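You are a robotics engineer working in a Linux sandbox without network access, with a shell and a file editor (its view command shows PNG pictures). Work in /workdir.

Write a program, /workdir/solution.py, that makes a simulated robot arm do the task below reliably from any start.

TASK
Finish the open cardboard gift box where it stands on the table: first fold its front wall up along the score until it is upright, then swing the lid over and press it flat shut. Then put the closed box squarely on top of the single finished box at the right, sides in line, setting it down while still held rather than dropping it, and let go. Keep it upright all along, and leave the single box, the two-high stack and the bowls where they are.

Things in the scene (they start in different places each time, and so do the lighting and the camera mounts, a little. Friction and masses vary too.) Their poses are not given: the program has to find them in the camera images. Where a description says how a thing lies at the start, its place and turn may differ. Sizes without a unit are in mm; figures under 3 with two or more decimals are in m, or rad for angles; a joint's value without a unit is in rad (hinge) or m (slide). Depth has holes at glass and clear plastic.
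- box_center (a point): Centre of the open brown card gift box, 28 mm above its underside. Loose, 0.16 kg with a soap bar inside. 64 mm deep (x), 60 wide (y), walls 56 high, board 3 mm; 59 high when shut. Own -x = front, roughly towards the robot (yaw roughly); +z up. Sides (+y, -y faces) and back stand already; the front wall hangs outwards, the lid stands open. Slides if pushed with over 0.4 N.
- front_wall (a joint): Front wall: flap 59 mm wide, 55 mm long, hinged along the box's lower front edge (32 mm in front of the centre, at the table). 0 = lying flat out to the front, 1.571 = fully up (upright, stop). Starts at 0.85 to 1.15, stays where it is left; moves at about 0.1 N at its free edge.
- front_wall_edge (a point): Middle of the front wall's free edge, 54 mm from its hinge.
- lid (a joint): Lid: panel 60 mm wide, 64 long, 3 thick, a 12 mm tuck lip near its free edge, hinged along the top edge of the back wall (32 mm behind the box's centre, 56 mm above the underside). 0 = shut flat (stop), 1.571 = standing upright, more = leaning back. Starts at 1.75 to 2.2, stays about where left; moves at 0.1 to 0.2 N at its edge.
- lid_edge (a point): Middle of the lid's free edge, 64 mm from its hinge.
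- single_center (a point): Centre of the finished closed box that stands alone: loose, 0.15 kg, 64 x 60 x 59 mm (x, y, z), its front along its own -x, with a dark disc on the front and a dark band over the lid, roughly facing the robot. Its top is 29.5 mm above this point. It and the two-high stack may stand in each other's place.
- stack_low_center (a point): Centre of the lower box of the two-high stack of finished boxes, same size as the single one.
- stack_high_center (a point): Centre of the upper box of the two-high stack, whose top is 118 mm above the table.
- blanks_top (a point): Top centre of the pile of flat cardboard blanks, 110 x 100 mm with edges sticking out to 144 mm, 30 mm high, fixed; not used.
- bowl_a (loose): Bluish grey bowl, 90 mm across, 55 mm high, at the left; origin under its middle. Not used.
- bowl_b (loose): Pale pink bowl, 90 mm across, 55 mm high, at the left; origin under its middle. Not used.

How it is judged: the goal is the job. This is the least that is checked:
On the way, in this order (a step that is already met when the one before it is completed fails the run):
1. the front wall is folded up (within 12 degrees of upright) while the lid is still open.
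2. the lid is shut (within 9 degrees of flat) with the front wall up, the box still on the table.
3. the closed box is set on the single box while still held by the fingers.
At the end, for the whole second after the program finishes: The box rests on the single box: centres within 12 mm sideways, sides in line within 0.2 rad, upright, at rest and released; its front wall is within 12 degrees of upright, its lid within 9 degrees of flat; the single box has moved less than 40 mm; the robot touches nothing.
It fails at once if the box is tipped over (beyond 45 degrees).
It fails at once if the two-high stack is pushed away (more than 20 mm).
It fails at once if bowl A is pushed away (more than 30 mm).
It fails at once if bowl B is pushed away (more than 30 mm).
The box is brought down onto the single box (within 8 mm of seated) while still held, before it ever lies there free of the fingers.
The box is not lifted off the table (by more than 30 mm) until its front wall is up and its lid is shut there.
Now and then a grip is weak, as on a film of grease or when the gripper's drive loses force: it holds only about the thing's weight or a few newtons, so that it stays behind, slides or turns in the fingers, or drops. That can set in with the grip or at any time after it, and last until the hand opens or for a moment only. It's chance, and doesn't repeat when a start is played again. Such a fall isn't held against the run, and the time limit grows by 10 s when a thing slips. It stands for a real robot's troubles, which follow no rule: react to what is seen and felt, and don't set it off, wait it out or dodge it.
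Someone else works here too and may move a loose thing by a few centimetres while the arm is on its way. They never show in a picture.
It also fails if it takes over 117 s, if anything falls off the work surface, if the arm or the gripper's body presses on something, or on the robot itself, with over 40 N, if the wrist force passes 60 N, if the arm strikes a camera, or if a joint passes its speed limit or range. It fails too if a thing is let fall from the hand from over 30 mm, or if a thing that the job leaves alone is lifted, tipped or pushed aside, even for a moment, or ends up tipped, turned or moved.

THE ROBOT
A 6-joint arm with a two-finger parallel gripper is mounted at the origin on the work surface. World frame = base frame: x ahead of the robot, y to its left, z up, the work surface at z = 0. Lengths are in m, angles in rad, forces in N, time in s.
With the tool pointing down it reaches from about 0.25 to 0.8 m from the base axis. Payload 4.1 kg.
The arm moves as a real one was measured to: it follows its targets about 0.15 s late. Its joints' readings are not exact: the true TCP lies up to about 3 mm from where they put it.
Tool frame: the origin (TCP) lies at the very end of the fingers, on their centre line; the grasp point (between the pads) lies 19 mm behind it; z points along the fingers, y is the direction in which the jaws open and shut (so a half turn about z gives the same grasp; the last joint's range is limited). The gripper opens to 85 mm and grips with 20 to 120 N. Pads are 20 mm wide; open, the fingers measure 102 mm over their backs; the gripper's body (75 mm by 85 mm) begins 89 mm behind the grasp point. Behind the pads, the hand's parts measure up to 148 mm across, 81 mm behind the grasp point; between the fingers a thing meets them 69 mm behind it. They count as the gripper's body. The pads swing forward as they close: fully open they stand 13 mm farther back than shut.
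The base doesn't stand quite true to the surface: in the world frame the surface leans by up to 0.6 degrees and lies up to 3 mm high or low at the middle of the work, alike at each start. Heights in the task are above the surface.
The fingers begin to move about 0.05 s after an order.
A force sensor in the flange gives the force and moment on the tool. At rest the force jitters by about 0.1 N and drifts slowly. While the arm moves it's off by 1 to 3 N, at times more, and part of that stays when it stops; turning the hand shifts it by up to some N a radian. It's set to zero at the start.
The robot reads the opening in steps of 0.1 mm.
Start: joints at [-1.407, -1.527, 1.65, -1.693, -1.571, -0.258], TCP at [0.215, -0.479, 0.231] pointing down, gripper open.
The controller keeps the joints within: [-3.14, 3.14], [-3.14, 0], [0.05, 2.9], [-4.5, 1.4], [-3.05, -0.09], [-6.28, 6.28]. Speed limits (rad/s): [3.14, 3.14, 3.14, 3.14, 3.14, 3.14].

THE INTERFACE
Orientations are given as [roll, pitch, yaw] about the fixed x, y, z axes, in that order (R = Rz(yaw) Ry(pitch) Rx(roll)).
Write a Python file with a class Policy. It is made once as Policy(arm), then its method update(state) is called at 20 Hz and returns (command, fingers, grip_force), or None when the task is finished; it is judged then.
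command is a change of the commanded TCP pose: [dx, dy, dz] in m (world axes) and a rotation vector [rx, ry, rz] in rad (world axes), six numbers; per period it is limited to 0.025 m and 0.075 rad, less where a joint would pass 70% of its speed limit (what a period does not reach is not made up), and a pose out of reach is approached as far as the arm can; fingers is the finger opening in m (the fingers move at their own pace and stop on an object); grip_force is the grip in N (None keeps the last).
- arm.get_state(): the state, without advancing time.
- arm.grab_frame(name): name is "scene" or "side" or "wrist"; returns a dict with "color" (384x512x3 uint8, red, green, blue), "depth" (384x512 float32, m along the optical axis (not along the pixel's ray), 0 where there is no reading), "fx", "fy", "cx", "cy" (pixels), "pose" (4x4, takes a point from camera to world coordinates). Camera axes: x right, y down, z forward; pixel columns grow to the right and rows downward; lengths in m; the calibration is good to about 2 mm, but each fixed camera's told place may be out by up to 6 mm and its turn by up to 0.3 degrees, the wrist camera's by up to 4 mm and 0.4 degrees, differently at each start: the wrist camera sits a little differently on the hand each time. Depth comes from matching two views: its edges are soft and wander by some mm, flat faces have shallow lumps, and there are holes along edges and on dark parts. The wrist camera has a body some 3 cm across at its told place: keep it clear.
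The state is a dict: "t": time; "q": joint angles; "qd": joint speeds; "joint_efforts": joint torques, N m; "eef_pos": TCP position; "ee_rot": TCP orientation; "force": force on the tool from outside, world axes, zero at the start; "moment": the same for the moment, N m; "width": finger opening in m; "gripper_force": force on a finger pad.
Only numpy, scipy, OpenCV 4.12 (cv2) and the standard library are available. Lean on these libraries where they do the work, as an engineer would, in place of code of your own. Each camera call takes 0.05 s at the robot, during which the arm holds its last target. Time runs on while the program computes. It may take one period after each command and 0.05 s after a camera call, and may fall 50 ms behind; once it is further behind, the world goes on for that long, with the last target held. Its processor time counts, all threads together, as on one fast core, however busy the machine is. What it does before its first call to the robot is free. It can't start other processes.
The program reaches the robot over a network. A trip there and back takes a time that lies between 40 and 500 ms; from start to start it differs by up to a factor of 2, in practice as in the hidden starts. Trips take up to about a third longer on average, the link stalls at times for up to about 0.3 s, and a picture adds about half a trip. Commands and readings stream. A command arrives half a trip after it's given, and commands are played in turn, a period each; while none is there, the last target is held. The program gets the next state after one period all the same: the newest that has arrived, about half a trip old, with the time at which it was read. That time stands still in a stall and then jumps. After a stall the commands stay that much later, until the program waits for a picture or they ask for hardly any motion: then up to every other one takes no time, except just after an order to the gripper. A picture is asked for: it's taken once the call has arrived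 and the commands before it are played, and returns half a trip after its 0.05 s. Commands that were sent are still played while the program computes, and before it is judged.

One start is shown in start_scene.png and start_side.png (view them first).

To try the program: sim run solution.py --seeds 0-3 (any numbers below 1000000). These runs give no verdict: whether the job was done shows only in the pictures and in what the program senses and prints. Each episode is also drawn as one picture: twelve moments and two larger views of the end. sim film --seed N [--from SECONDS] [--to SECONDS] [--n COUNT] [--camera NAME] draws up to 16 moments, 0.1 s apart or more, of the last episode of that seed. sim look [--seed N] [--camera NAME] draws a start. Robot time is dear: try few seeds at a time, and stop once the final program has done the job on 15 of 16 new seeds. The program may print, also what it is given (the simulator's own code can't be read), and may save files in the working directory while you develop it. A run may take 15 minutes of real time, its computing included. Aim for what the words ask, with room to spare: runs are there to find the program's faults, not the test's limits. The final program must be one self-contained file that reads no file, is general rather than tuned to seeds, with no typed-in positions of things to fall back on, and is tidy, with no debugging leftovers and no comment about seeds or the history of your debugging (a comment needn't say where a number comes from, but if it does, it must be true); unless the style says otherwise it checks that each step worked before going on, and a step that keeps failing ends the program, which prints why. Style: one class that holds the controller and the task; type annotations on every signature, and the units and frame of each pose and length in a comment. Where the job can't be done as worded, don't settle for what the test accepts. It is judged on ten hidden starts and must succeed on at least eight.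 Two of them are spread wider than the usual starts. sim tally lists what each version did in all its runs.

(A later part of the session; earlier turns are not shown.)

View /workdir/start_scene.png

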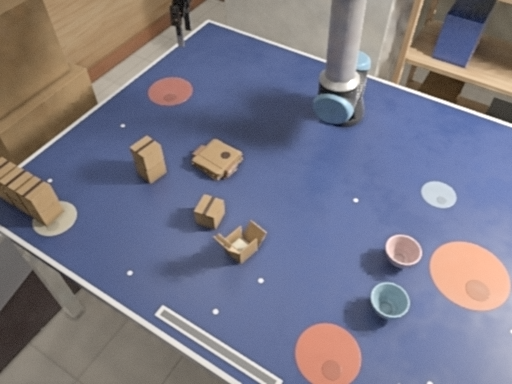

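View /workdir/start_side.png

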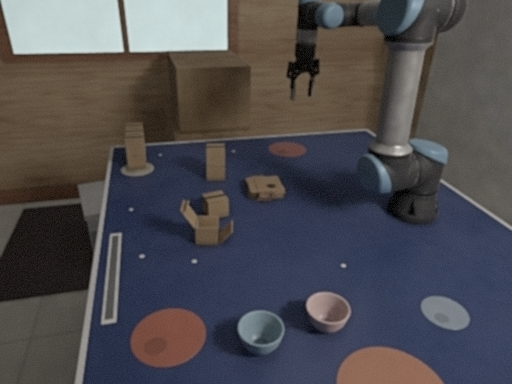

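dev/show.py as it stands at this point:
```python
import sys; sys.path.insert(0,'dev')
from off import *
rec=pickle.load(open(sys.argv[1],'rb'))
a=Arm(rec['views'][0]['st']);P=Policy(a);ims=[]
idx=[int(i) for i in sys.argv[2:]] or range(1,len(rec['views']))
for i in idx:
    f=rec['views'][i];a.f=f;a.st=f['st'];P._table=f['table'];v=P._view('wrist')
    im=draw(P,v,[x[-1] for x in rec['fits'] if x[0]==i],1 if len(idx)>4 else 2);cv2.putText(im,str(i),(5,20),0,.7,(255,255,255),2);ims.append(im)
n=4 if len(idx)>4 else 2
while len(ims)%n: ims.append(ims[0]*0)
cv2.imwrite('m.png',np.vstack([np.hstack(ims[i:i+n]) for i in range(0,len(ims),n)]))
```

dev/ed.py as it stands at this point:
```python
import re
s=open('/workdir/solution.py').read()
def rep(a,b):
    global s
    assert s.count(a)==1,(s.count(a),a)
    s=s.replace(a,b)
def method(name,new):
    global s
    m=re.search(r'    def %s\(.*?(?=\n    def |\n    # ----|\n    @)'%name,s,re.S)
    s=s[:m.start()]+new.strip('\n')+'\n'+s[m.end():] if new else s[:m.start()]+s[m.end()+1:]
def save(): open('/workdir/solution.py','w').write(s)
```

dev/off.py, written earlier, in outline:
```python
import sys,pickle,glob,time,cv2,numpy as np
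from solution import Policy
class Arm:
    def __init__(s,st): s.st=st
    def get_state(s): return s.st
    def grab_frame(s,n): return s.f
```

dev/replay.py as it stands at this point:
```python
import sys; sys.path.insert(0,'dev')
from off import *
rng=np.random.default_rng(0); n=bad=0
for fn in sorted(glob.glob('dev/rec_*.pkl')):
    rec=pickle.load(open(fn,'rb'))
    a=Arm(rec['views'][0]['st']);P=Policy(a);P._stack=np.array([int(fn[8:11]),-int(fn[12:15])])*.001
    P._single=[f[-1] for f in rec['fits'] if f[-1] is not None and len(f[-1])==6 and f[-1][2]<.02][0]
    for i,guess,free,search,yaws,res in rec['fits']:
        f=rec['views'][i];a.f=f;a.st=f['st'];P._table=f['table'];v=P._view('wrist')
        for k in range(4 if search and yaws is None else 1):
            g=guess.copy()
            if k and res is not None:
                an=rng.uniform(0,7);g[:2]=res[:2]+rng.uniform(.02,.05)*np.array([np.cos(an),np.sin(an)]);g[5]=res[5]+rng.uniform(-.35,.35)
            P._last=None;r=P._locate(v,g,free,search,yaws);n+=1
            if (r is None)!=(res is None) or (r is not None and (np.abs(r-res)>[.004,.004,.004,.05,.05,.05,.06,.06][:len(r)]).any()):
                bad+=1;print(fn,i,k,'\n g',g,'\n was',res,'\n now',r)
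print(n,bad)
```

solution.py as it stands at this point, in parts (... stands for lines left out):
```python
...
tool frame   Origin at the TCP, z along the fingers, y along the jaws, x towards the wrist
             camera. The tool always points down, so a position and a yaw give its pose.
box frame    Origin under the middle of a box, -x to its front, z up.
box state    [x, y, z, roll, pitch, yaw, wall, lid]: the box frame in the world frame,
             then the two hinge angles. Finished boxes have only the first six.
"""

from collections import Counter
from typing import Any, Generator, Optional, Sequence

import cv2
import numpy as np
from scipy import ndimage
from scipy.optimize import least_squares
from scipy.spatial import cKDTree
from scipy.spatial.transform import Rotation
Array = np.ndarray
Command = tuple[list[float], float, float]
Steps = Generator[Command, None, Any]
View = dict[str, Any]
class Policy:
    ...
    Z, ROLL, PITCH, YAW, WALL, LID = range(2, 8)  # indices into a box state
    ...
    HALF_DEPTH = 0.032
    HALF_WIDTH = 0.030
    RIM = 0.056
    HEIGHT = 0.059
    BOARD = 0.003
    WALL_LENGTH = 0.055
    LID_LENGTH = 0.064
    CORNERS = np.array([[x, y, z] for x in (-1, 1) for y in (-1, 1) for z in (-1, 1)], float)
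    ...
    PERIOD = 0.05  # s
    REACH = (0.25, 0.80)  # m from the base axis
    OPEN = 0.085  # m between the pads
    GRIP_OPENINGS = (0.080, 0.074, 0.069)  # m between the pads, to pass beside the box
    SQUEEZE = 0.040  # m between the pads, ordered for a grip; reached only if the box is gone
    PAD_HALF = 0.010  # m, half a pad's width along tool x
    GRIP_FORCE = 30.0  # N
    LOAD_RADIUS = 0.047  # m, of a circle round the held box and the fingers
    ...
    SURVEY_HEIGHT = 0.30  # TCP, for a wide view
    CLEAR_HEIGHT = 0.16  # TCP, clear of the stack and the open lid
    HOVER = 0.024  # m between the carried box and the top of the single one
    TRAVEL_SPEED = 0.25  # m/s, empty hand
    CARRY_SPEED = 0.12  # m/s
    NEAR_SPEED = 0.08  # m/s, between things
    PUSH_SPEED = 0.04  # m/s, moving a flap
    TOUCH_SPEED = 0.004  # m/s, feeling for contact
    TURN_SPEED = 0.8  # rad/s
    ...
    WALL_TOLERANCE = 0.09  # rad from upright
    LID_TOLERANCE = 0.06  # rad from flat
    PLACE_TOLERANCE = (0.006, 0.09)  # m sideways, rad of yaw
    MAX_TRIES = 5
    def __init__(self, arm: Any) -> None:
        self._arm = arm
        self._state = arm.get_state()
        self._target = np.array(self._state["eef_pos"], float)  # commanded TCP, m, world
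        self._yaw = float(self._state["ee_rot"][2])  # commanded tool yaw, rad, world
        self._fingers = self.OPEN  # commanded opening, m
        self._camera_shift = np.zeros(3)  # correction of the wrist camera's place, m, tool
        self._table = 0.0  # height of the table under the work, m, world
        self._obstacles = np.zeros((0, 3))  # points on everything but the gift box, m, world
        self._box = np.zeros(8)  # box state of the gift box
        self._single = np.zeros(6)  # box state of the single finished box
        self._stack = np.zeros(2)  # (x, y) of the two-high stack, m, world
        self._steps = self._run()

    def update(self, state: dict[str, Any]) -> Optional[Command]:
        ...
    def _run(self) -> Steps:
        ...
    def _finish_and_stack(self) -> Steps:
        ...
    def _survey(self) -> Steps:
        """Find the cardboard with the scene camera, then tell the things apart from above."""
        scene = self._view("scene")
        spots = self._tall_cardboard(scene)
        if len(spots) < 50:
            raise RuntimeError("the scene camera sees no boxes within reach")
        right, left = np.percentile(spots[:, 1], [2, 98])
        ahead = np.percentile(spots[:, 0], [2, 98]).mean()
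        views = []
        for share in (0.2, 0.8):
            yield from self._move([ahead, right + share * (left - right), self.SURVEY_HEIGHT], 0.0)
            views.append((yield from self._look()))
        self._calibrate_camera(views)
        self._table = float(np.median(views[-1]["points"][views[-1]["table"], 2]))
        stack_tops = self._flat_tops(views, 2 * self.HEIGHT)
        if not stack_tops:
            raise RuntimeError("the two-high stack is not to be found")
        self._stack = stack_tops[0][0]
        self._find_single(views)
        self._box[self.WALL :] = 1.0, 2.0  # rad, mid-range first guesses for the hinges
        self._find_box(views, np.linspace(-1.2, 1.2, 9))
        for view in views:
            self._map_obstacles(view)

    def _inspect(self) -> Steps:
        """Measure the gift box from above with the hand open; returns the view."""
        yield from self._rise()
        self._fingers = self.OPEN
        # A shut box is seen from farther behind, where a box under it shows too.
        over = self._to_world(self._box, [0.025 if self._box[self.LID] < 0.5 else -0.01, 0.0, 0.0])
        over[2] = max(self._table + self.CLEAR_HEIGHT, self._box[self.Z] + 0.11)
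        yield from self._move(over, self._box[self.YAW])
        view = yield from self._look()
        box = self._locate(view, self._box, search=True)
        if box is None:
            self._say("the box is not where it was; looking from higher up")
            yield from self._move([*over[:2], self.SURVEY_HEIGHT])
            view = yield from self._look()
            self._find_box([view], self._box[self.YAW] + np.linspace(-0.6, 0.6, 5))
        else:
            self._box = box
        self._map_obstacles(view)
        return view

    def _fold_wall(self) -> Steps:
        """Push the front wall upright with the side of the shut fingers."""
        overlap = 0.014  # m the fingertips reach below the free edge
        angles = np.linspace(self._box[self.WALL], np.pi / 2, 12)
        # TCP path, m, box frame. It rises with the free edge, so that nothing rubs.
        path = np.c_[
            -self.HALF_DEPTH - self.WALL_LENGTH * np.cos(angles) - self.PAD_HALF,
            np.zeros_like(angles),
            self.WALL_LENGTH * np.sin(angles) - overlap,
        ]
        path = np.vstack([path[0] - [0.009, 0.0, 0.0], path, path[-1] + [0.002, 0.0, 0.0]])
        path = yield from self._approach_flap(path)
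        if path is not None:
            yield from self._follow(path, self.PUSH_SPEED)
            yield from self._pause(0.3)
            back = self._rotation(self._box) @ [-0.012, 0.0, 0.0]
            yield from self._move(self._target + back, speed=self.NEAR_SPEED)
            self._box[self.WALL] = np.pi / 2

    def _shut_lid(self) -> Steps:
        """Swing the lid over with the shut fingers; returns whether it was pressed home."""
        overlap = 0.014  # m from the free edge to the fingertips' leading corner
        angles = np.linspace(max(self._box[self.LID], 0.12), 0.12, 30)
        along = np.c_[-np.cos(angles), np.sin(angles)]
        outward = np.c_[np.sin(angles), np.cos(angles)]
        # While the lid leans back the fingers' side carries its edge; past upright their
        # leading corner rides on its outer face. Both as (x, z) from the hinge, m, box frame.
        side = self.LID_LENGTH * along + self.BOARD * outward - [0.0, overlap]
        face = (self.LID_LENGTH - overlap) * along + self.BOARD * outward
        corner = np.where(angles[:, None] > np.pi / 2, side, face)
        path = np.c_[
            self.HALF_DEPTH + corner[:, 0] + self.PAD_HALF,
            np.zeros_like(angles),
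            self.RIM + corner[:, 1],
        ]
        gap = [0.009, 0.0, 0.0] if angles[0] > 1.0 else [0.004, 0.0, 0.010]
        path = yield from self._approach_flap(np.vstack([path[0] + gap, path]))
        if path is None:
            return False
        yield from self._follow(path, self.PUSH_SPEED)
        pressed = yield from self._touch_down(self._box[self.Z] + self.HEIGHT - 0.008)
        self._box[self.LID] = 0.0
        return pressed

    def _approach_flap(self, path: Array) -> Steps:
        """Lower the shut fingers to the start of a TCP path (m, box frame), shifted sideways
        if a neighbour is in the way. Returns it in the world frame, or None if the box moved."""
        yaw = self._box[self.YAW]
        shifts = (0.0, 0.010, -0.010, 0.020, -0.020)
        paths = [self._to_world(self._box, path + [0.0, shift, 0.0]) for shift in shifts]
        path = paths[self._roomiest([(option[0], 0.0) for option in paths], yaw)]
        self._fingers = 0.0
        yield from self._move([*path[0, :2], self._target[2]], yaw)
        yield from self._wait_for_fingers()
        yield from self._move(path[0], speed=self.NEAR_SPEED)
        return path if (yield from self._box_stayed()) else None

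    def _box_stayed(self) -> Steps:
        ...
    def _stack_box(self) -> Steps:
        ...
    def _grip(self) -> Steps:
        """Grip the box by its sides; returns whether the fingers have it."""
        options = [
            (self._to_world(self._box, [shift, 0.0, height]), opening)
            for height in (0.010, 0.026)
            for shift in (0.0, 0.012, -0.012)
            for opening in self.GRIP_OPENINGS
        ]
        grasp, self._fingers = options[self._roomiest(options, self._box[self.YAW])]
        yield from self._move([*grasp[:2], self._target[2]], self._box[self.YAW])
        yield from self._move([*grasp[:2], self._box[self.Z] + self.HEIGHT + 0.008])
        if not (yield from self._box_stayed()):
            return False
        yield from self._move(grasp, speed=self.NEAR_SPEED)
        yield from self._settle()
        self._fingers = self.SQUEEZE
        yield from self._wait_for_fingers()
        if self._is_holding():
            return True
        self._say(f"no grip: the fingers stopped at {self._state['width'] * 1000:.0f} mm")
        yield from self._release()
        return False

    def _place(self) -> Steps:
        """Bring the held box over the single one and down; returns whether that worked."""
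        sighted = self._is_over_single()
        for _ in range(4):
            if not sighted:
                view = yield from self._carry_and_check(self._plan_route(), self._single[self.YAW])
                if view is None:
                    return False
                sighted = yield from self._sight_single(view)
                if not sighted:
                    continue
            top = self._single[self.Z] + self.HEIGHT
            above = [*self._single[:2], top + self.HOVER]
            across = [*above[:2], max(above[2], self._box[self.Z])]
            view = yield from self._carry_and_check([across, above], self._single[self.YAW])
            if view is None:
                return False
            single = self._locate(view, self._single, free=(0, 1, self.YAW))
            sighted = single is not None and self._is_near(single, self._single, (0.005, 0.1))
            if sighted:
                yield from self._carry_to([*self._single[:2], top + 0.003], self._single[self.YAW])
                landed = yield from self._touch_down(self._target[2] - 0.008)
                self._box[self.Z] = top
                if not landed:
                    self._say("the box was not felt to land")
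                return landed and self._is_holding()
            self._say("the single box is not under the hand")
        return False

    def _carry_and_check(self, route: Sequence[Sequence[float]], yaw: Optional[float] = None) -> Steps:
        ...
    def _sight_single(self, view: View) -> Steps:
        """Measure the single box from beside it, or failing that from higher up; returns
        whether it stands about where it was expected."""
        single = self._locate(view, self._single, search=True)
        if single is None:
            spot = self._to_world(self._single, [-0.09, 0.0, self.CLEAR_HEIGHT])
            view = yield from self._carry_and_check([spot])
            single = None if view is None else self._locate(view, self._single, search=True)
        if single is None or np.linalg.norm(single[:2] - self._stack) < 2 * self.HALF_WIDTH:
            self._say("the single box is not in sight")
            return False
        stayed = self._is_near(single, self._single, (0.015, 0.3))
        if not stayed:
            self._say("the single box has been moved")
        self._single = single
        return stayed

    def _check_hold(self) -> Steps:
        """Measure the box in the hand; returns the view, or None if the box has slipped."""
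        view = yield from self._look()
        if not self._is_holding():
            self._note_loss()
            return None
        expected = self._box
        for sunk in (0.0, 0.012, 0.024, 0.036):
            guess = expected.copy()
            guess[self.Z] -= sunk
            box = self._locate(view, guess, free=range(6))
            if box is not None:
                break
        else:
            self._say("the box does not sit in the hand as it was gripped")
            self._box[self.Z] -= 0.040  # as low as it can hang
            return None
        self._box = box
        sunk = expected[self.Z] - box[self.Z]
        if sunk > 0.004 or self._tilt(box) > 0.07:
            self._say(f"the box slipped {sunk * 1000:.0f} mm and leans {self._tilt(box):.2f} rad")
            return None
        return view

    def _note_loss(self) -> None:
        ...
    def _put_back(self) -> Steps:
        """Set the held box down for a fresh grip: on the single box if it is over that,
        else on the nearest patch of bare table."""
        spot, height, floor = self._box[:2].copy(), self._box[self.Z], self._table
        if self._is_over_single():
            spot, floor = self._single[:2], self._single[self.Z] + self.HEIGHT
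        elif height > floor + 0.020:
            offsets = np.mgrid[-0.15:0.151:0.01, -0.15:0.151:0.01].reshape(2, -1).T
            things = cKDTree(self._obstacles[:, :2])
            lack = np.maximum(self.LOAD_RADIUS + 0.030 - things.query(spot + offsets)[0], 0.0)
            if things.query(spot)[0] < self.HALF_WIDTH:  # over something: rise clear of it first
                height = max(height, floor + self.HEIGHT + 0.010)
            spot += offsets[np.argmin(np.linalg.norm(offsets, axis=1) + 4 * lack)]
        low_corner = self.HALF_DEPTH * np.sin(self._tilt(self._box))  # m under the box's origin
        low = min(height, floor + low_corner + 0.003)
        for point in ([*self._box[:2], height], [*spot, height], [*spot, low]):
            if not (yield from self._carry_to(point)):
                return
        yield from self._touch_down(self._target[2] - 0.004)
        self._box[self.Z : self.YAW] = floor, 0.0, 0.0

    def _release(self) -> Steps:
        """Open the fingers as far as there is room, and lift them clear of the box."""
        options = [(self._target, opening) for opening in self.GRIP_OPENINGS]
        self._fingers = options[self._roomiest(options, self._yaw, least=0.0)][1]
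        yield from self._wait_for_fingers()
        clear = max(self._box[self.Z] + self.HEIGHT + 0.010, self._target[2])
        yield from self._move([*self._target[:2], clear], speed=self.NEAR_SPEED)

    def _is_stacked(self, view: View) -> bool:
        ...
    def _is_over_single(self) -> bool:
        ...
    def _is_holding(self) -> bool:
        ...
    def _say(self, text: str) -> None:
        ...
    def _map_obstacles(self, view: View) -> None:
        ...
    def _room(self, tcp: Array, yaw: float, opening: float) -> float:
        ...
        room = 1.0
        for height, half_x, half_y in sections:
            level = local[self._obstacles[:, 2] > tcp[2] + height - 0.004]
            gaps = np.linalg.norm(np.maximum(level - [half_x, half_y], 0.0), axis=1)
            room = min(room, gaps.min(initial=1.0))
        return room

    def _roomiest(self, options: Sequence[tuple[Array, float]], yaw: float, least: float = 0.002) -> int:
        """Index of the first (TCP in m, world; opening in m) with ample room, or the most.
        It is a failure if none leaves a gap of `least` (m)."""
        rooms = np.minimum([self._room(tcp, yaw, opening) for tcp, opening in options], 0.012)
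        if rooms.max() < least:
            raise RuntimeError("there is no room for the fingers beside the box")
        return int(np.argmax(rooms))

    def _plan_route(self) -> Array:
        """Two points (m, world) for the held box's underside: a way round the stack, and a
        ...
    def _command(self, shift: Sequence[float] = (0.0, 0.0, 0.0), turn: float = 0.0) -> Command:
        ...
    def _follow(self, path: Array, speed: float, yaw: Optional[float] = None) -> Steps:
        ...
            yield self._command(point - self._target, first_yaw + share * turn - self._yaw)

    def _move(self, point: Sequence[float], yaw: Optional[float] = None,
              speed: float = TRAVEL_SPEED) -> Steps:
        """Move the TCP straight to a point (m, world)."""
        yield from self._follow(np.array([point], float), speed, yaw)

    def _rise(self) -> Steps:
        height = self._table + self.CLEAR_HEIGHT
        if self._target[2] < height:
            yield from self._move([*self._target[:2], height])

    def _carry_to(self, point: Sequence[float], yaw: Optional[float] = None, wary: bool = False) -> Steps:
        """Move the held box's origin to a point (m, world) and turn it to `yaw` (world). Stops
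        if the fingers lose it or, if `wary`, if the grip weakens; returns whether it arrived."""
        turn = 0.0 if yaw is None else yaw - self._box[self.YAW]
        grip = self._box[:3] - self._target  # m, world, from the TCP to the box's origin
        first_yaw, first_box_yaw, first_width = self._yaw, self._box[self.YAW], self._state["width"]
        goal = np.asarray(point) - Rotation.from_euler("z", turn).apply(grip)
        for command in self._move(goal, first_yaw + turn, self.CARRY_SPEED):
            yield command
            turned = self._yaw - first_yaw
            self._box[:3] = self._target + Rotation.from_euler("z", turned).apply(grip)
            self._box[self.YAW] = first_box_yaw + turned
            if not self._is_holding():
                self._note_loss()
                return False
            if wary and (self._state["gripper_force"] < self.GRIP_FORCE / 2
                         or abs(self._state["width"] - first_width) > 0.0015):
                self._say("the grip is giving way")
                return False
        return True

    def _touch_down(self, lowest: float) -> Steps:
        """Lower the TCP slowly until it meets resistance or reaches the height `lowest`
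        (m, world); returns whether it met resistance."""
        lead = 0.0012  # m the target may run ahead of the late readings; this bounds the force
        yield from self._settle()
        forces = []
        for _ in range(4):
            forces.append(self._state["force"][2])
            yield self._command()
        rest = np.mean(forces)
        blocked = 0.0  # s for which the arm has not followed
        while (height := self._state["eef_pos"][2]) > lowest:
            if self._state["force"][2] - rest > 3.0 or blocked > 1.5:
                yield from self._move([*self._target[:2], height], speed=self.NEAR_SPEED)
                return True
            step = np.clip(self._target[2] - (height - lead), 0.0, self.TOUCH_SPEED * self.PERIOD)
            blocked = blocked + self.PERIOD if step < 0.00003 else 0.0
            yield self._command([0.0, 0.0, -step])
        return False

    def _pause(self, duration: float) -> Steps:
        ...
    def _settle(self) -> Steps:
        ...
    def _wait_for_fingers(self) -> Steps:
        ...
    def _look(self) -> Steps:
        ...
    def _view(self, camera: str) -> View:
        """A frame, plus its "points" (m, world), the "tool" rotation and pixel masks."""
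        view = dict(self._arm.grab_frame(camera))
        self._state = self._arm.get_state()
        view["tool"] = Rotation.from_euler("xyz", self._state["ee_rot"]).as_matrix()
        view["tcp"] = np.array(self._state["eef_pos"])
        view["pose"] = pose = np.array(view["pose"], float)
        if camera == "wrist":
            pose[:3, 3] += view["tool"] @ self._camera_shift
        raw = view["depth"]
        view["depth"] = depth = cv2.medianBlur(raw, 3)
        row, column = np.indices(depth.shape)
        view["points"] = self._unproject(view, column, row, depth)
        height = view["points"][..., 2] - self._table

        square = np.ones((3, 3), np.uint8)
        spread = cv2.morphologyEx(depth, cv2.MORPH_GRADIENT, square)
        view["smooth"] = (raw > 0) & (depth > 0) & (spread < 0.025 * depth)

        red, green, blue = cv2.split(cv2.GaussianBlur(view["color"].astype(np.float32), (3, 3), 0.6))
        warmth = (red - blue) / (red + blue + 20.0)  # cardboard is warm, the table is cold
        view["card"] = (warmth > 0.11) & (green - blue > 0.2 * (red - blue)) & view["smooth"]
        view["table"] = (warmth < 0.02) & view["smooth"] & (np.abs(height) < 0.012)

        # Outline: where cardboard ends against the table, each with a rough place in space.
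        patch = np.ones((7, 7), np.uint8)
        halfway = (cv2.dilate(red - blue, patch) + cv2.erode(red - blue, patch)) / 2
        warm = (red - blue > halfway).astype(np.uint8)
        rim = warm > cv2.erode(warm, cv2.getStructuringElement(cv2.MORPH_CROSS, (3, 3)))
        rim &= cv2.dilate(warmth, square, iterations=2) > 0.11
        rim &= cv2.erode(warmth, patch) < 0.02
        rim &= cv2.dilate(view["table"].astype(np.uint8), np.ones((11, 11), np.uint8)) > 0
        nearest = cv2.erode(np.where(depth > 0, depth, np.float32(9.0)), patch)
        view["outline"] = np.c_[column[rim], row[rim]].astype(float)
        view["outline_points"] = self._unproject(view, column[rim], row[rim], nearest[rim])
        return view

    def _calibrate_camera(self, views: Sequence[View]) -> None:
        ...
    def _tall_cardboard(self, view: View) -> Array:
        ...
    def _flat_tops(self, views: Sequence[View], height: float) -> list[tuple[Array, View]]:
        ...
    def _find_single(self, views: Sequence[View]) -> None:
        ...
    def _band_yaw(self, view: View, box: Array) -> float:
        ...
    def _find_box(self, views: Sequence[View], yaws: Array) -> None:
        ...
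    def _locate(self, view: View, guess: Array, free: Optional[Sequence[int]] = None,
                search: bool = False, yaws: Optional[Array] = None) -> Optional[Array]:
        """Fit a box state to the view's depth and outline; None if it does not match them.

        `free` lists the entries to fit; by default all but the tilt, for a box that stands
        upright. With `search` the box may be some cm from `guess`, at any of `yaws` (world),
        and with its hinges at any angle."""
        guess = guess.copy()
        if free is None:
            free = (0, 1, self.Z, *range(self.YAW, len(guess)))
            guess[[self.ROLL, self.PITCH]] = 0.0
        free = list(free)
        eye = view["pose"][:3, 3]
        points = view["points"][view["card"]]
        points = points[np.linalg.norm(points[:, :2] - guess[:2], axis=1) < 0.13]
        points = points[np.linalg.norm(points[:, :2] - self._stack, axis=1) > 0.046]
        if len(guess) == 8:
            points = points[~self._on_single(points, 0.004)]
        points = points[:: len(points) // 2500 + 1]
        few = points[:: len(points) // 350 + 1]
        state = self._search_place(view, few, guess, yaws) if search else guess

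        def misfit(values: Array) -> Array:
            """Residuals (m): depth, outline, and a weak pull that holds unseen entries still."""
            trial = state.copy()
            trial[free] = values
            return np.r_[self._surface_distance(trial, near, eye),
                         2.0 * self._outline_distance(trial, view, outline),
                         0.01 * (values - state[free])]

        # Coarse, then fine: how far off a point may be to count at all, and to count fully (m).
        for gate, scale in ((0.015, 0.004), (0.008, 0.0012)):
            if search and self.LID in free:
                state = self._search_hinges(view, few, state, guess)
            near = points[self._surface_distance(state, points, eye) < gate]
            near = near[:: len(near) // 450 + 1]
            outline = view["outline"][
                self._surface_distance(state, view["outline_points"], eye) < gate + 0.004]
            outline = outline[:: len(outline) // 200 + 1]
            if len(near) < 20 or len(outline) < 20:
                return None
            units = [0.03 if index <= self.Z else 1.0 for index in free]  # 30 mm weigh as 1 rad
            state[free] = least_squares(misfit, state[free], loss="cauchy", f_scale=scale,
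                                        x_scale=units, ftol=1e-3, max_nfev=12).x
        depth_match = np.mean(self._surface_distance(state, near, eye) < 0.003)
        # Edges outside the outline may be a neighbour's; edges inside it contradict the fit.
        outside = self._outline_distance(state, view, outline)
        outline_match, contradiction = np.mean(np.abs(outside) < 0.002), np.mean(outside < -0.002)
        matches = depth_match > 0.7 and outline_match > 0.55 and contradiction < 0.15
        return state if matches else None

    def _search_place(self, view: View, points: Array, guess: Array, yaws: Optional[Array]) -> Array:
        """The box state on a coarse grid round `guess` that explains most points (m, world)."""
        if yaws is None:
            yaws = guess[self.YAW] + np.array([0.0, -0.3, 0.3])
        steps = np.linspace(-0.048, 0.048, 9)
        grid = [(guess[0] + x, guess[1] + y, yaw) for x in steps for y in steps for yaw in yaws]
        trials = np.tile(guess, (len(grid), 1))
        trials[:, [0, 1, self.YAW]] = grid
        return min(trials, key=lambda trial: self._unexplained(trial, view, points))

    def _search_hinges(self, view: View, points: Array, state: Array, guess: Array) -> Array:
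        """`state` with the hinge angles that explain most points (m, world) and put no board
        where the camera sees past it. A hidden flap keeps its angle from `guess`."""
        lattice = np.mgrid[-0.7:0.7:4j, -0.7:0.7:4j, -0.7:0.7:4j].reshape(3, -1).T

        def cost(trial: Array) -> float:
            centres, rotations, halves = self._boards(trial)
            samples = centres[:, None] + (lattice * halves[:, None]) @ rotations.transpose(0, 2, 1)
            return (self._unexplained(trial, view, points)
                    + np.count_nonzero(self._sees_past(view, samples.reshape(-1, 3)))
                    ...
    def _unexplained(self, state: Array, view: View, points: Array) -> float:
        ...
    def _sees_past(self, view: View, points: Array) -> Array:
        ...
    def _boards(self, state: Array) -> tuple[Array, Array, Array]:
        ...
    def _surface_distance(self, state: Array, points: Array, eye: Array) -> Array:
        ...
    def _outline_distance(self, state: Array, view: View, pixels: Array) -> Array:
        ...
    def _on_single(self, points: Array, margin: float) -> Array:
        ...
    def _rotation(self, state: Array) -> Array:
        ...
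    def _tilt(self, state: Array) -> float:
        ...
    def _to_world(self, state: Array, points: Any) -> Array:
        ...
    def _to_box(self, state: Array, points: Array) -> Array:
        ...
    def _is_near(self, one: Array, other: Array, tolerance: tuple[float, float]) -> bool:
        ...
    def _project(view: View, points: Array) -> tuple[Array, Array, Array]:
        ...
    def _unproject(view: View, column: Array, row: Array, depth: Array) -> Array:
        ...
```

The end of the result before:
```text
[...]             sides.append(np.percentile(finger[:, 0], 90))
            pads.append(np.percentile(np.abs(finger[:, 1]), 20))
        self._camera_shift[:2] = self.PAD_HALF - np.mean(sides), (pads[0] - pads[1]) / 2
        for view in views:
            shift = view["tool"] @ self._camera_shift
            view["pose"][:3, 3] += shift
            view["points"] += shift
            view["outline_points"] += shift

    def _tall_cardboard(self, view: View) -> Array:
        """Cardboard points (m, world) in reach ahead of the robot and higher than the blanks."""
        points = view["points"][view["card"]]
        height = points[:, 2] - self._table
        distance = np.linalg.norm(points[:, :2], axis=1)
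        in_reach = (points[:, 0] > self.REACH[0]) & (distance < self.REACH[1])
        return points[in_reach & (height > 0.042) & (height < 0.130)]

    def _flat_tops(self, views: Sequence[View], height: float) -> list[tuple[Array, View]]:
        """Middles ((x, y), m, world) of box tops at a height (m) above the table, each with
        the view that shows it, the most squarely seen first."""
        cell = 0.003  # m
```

```bash
cd /workdir; python3 dev/show.py dev/rec_587_362.pkl 1 2; cp m.png m2.png; python3 dev/show.py dev/rec_596_368.pkl 5 6; python3 -c "
import cv2,numpy as np
cv2.imwrite('m.png',np.vstack([cv2.imread('m2.png'),cv2.imread('m.png')]))"; python3 dev/replay.py | grep -A3 '596_368'
```

View /workdir/m.png

```text
dev/rec_596_368.pkl 5 1 
 g [ 0.6147 -0.0679  0.001   0.0041 -0.0206  0.1067  1.5708  1.8482] 
 was [ 0.5959 -0.0388  0.0011  0.0068 -0.0087 -0.0394  1.5762  1.828 ] 
 now [ 0.5794 -0.0387  0.0058  0.      0.     -0.0432  0.008   2.0907]
```

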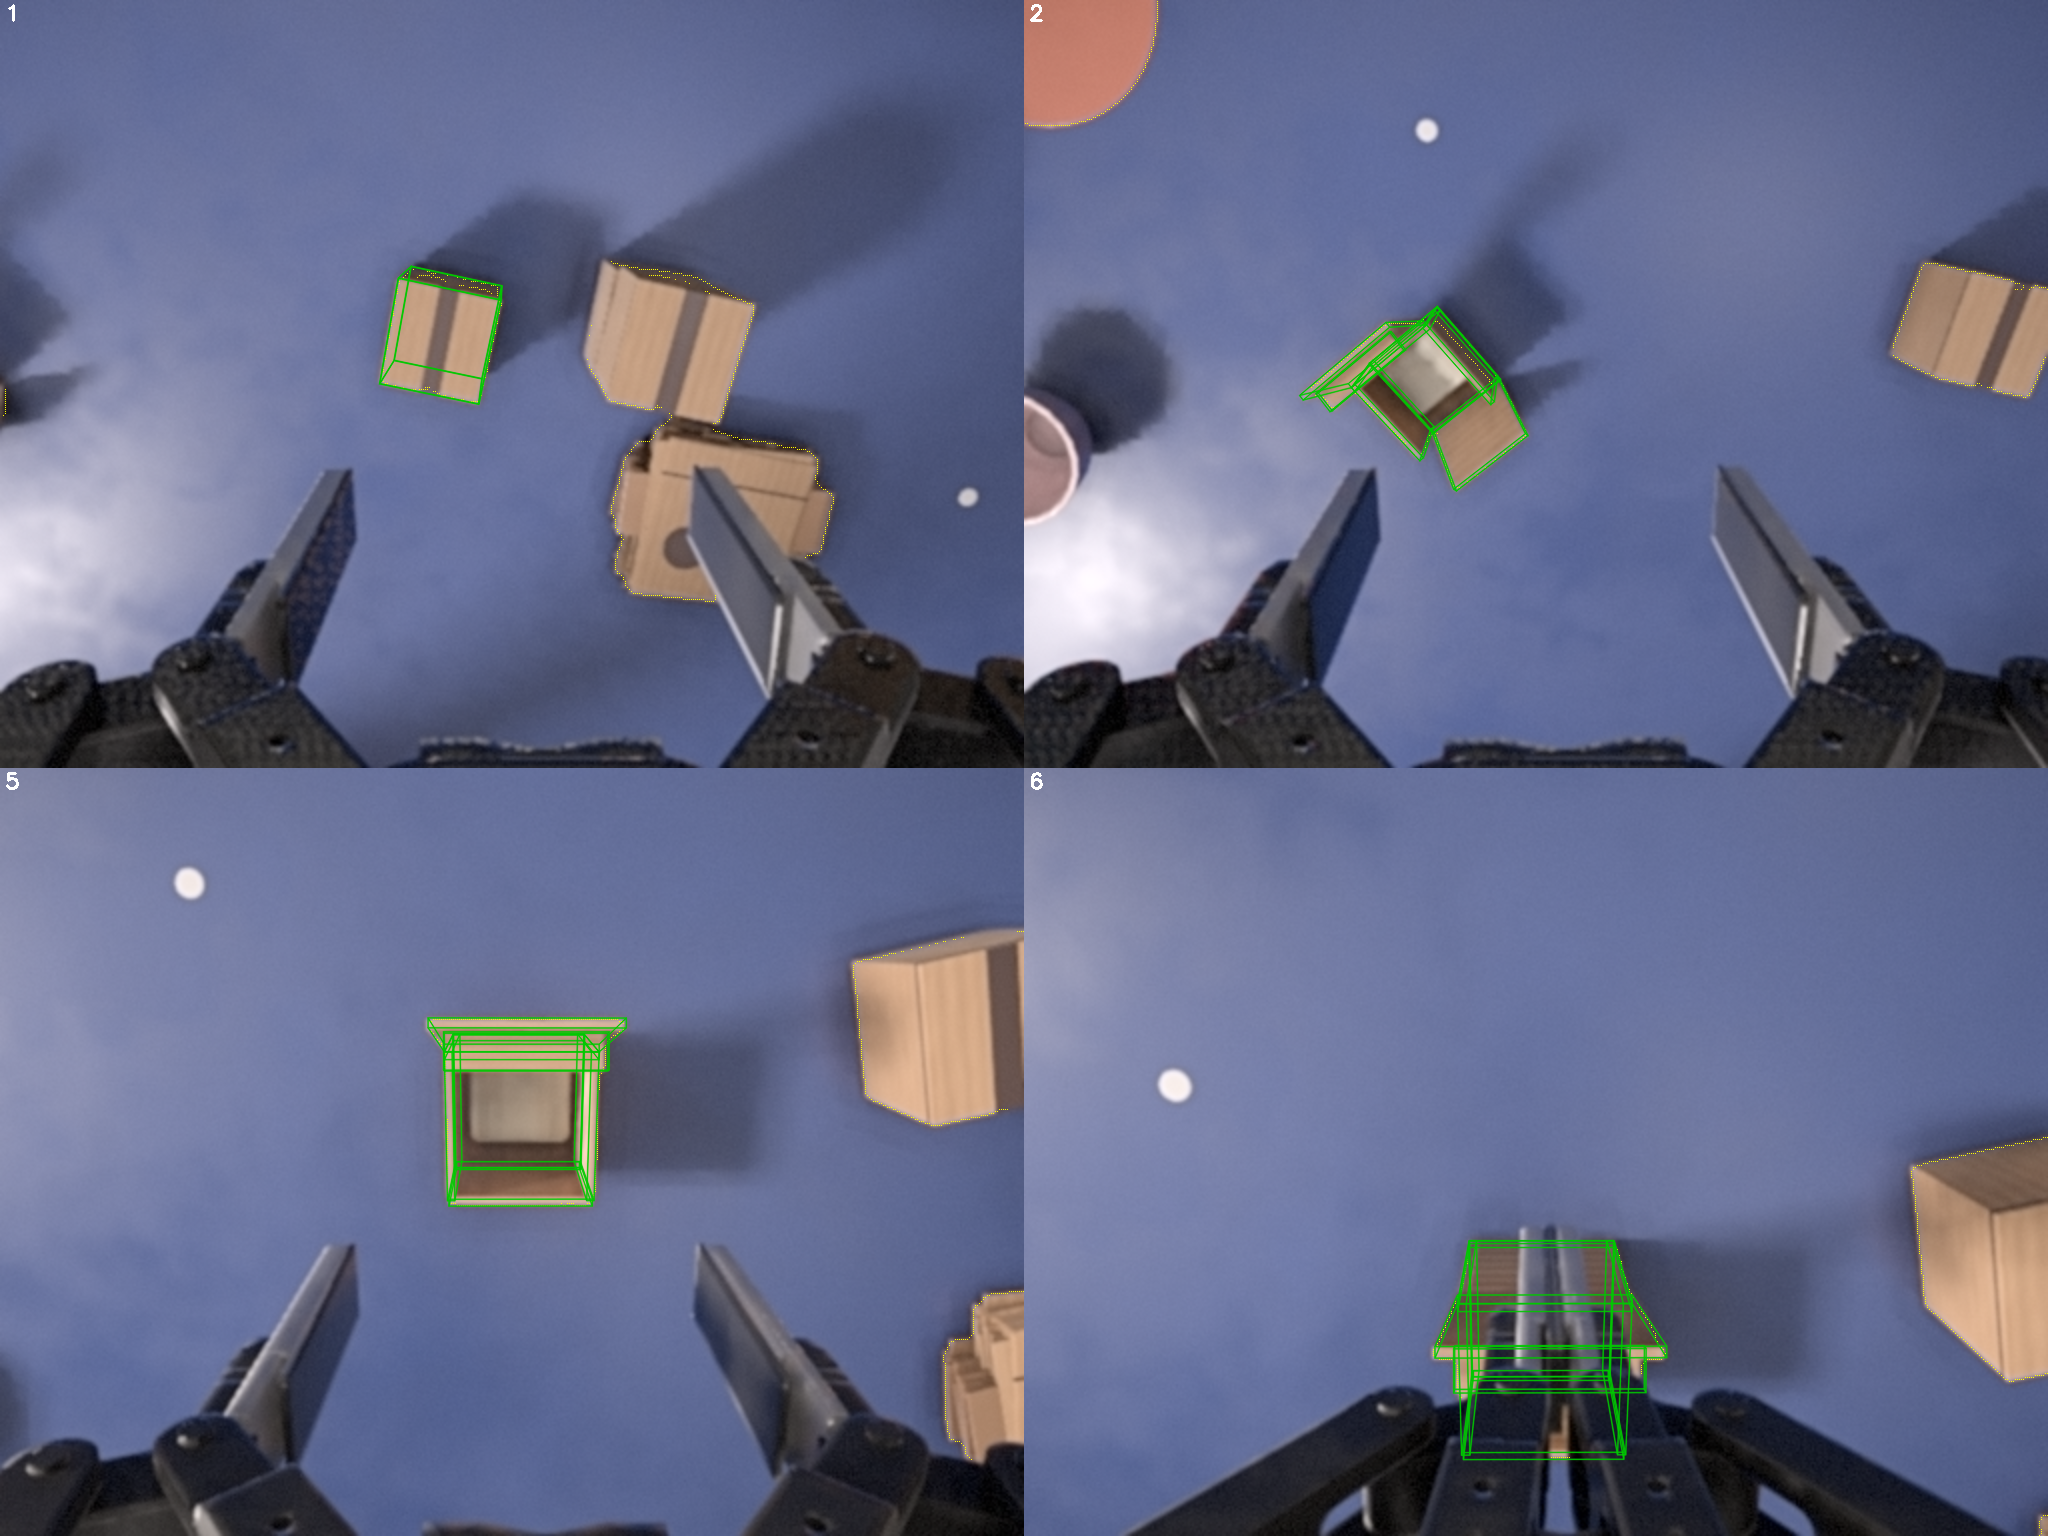

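```bash
cd /workdir; python3 - <<'E'
import sys; sys.path.insert(0,'dev')
from ed import *
rep("        rim &= cv2.erode(warmth, patch) < 0.02\n","        rim &= cv2.erode(warmth, square, iterations=2) < 0.01\n")
rep("contradiction < 0.15","contradiction < 0.2")
method('_search_place','''
    def _search_place(self, view: View, points: Array, guess: Array, yaws: Optional[Array]) -> Array:
        """The box state on a grid round `guess` that explains most points (m, world)."""

        def ranked(states: Array, steps: Array, turns: Array) -> Array:
            """The states, each shifted by `steps` (m, world) and `turns` (rad), best first."""
            changes = np.zeros((len(steps) ** 2 * len(turns), len(guess)))
            changes[:, [0, 1, self.YAW]] = list(product(steps, steps, turns))
            trials = (states[:, None] + changes).reshape(-1, len(guess))
            return trials[np.argsort([self._unexplained(trial, view, points) for trial in trials])]

        turns = np.array([0.0, -0.3, 0.3]) if yaws is None else yaws - guess[self.YAW]
        coarse = ranked(guess[None], np.linspace(-0.048, 0.048, 9), turns)
        return ranked(coarse[:5], np.array([0.0, -0.004, 0.004]), np.array([0.0, -0.1, 0.1]))[0]
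''')
rep("from collections import Counter\n","from collections import Counter\nfrom itertools import product\n")
rep('''        yield from self._settle()
        return self._view("wrist")
''','''        yield from self._settle()
        view = self._view("wrist")
        if view["table"].any():
            self._table = float(np.median(view["points"][view["table"], 2]))
        return view
''')
rep('''        self._table = float(np.median(views[-1]["points"][views[-1]["table"], 2]))
''','')
rep("# height of the table under the work, m, world","# height of the table where it was last seen, m, world")
rep('''    def _carry_to(self, point: Sequence[float], yaw: Optional[float] = None, wary: bool = False) -> Steps:
''','''    def _carry_to(self, point: Sequence[float], yaw: Optional[float] = None,
                  wary: bool = False) -> Steps:
''')
rep('''    def _roomiest(self, options: Sequence[tuple[Array, float]], yaw: float, least: float = 0.002) -> int:
        """Index of the first (TCP in m, world; opening in m) with ample room, or the most.
        It is a failure if none leaves a gap of `least` (m)."""
''','''    def _roomiest(self, options: Sequence[tuple[Array, float]], yaw: float,
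                  least: float = 0.002) -> int:
        """Index of the first (TCP in m, world; opening in m) with ample room at `yaw` (world),
        or the most. It is a failure if none leaves a gap of `least` (m)."""
''')
rep('''    def _rise(self) -> Steps:
''','''    def _rise(self) -> Steps:
        """Lift the hand straight up until it is clear of everything."""
''')
rep('''        options = [
            (self._to_world''','''        options = [  # TCP (m, world; shifted in the box frame) and opening (m), best first
            (self._to_world''')
rep("        shifts = (0.0, 0.010, -0.010, 0.020, -0.020)\n","        shifts = (0.0, 0.010, -0.010, 0.020, -0.020)  # m along box y\n")
rep("0.0, 0.010]\n        path = yield","0.0, 0.010]  # m, box frame\n        path = yield")
rep("[-0.012, 0.0, 0.0]\n","[-0.012, 0.0, 0.0]  # m, world\n")
rep("            above = [*self._single[:2], top + self.HOVER]\n","            above = [*self._single[:2], top + self.HOVER]  # the box's origin, m, world\n")
rep("[-0.09, 0.0, self.CLEAR_HEIGHT])\n","[-0.09, 0.0, self.CLEAR_HEIGHT])  # m, world\n")
rep("        for sunk in (0.0, 0.012, 0.024, 0.036):\n","        for sunk in (0.0, 0.012, 0.024, 0.036):  # m down between the fingers\n")
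rep("        spot, height, floor = self._box","        # Where to, how high on the way, and the height of what it will stand on: m, world.\n        spot, height, floor = self._box")
rep("        over = self._to_world(self._box, [0.025","        # `over` is the TCP, m, world.\n        over = self._to_world(self._box, [0.025")
rep("        right, left = np.percentile(spots[:, 1], [2, 98])\n        ahead = np.percentile(spots[:, 0], [2, 98]).mean()\n","        right, left = np.percentile(spots[:, 1], [2, 98])  # m, world y\n        ahead = np.percentile(spots[:, 0], [2, 98]).mean()  # m, world x\n")
save()
E
sed -i 's/range(4 if search/range(7 if search/' dev/replay.py
python3 dev/replay.py | grep -v '^ g' | paste - - - | grep -v '518_201.pkl 12\|554_315.pkl 1[13]' | sed 's/  */ /g'
```

```text
dev/rec_548_213.pkl 2 0 	 was [ 0.5658 0.138 0. 0.0083 -0.0379 0.4874 1.1497 1.8831] 	 now [0.5657 0.1376 0.0002 0. 0. 0.4866 1.1093 1.8144]
dev/rec_554_315.pkl 5 1 	 was [ 0.4857 -0.0667 0.0006 0.0147 -0.0194 -0.286 1.5911 1.8454] 	 now None
dev/rec_566_330.pkl 2 0 	 was [ 0.5666 0.1384 -0.0034 -0.0052 -0.0365 0.1572 0.8812 1.8674] 	 now [ 0.5664 0.1386 -0.0035 0. 0. 0.155 0.8321 1.7984]
dev/rec_566_356.pkl 1 0 	 was [ 0.5663 -0.3565 0.0593 0. 0. -0.549 ] 	 now None
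dev/rec_566_356.pkl 1 0 	 was [ 0.5663 -0.3565 0.0593 0. 0. -0.5493] 	 now None
dev/rec_585_194.pkl 13 0 	 was [ 0.5216 -0.0651 0.0427 -0.0039 0.1289 0.0813 1.5568 0.003 ] 	 now None
dev/rec_602_358.pkl 2 0 	 was [ 0.4372 0.1799 0.0015 0.0026 -0.0096 -0.5181 0.8222 1.9421] 	 now [ 0.4369 0.1798 0.0017 0. 0. -0.5177 0.9257 1.9271]
dev/rec_609_170.pkl 5 1 	 was [ 0.4832 -0.0037 -0.0022 -0.0074 -0.0149 -0.5395 1.5716 1.9857] 	 now None
dev/rec_609_170.pkl 5 3 	 was [ 0.4832 -0.0037 -0.0022 -0.0074 -0.0149 -0.5395 1.5716 1.9857] 	 now None
dev/rec_609_170.pkl 5 4 	 was [ 0.4832 -0.0037 -0.0022 -0.0074 -0.0149 -0.5395 1.5716 1.9857] 	 now None
dev/rec_609_170.pkl 5 6 	 was [ 0.4832 -0.0037 -0.0022 -0.0074 -0.0149 -0.5395 1.5716 1.9857] 	 now None
979 32
```

```bash
cd /workdir; python3 - <<'E'
import sys; sys.path.insert(0,'dev')
from off import *
rec=pickle.load(open('dev/rec_609_170.pkl','rb'));a=Arm(rec['views'][0]['st']);P=Policy(a)
f=rec['views'][5];a.f=f;a.st=f['st'];P._table=f['table'];v=P._view('wrist');res=[x for x in rec['fits'] if x[0]==5][0]
print(res[1]);rng=np.random.default_rng(1)
o=P._search_place;P._search_place=lambda *a:(lambda r:(print(' place',r),r)[1])(o(*a))
for k in range(6):
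    g=res[1].copy();g[:2]+=rng.uniform(-.035,.035,2);g[5]+=rng.uniform(-.3,.3);print(P._locate(v,g,search=True))
im=draw(P,v,[res[-1]],2);m=cv2.resize(v['card'].astype(np.uint8)*255,None,fx=2,fy=2);cv2.imwrite('m.png',np.hstack([im,cv2.cvtColor(m,8)]))
E
```

View /workdir/m.png

```text
[ 0.4819 -0.0029 -0.002  -0.0082 -0.0166 -0.543   1.5708  1.9907]
 place [ 0.4787 -0.0073 -0.002   0.      0.     -0.5565  1.5708  1.9907]
None
 place [ 0.4813 -0.004  -0.002   0.      0.     -0.589   1.5708  1.9907]
[ 0.4832 -0.0033 -0.0021  0.      0.     -0.5376  1.565   1.9602]
 place [ 0.4808 -0.0052 -0.002   0.      0.     -0.5132  1.5708  1.9907]
[ 0.4832 -0.0033 -0.0021  0.      0.     -0.5376  1.565   1.9602]
 place [ 0.4808 -0.0051 -0.002   0.      0.     -0.5201  1.5708  1.9907]
[ 0.4832 -0.0033 -0.0021  0.      0.     -0.5376  1.565   1.9602]
 place [ 0.482  -0.0067 -0.002   0.      0.     -0.5611  1.5708  1.9907]
[ 0.4832 -0.0032 -0.0021  0.      0.     -0.5377  1.5654  1.9605]
 place [ 0.4786 -0.0085 -0.002   0.      0.     -0.5011  1.5708  1.9907]
None
```

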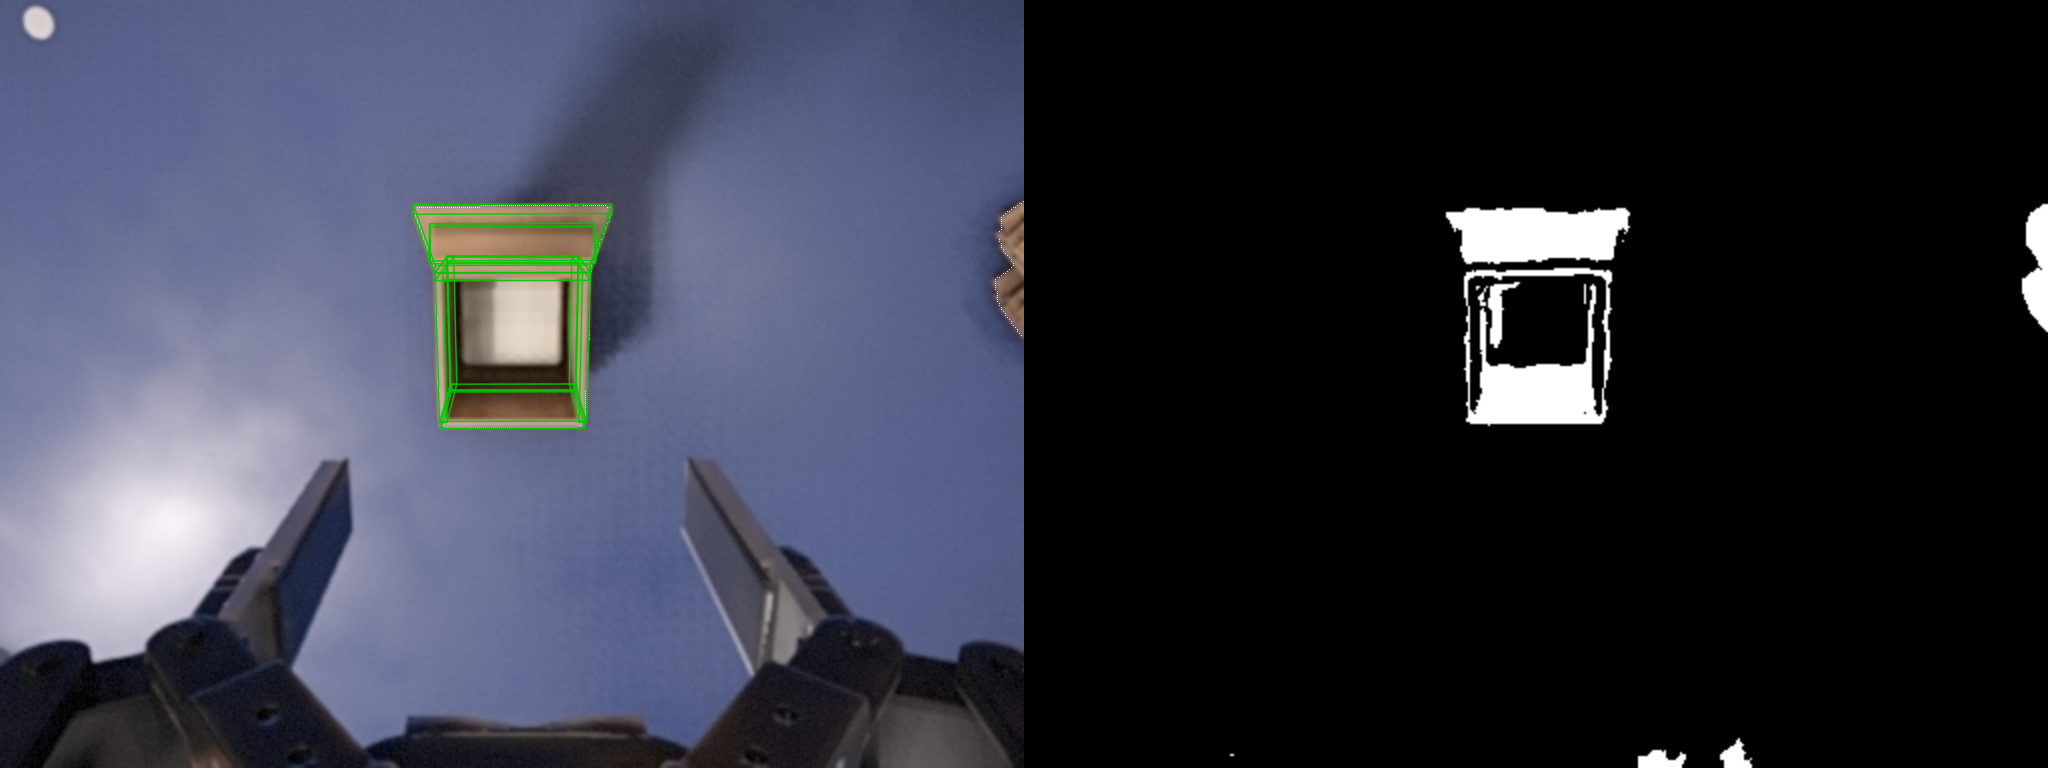

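```bash
cd /workdir; python3 - <<'E'
import sys; sys.path.insert(0,'dev')
from ed import *
rep('''        for gate, scale in ((0.015, 0.004), (0.008, 0.0012)):
            if search and self.LID in free:
''','''        for stage, (gate, scale) in enumerate(((0.015, 0.004), (0.012, 0.003), (0.008, 0.0012))):
            if stage > 0 and search and self.LID in free:
''')
save()
E
python3 dev/replay.py | grep -v '^ g' | paste - - - | grep -v '518_201.pkl 12\|554_315.pkl 1[13]' | sed 's/  */ /g'; grep -n "_last\|seed" solution.py; python3 -m pyflakes solution.py 2>&1 | head
```

```text
dev/rec_548_213.pkl 2 0 	 was [ 0.5658 0.138 0. 0.0083 -0.0379 0.4874 1.1497 1.8831] 	 now [0.5656 0.1375 0.0002 0. 0. 0.4864 1.1111 1.8158]
dev/rec_554_315.pkl 5 1 	 was [ 0.4857 -0.0667 0.0006 0.0147 -0.0194 -0.286 1.5911 1.8454] 	 now [ 0.487 -0.0623 0.0009 0. 0. -0.2882 1.5774 1.8084]
dev/rec_566_330.pkl 2 0 	 was [ 0.5666 0.1384 -0.0034 -0.0052 -0.0365 0.1572 0.8812 1.8674] 	 now [ 0.5664 0.1386 -0.0035 0. 0. 0.155 0.8321 1.7984]
dev/rec_566_356.pkl 1 0 	 was [ 0.5663 -0.3565 0.0593 0. 0. -0.549 ] 	 now None
dev/rec_566_356.pkl 1 0 	 was [ 0.5663 -0.3565 0.0593 0. 0. -0.5493] 	 now None
dev/rec_585_194.pkl 13 0 	 was [ 0.5216 -0.0651 0.0427 -0.0039 0.1289 0.0813 1.5568 0.003 ] 	 now None
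dev/rec_602_358.pkl 2 0 	 was [ 0.4372 0.1799 0.0015 0.0026 -0.0096 -0.5181 0.8222 1.9421] 	 now [ 0.4369 0.1798 0.0017 0. 0. -0.5175 0.9285 1.9277]
dev/rec_609_170.pkl 5 1 	 was [ 0.4832 -0.0037 -0.0022 -0.0074 -0.0149 -0.5395 1.5716 1.9857] 	 now None
dev/rec_609_170.pkl 5 3 	 was [ 0.4832 -0.0037 -0.0022 -0.0074 -0.0149 -0.5395 1.5716 1.9857] 	 now None
dev/rec_609_170.pkl 5 4 	 was [ 0.4832 -0.0037 -0.0022 -0.0074 -0.0149 -0.5395 1.5716 1.9857] 	 now None
dev/rec_609_170.pkl 5 6 	 was [ 0.4832 -0.0037 -0.0022 -0.0074 -0.0149 -0.5395 1.5716 1.9857] 	 now None
979 32
```

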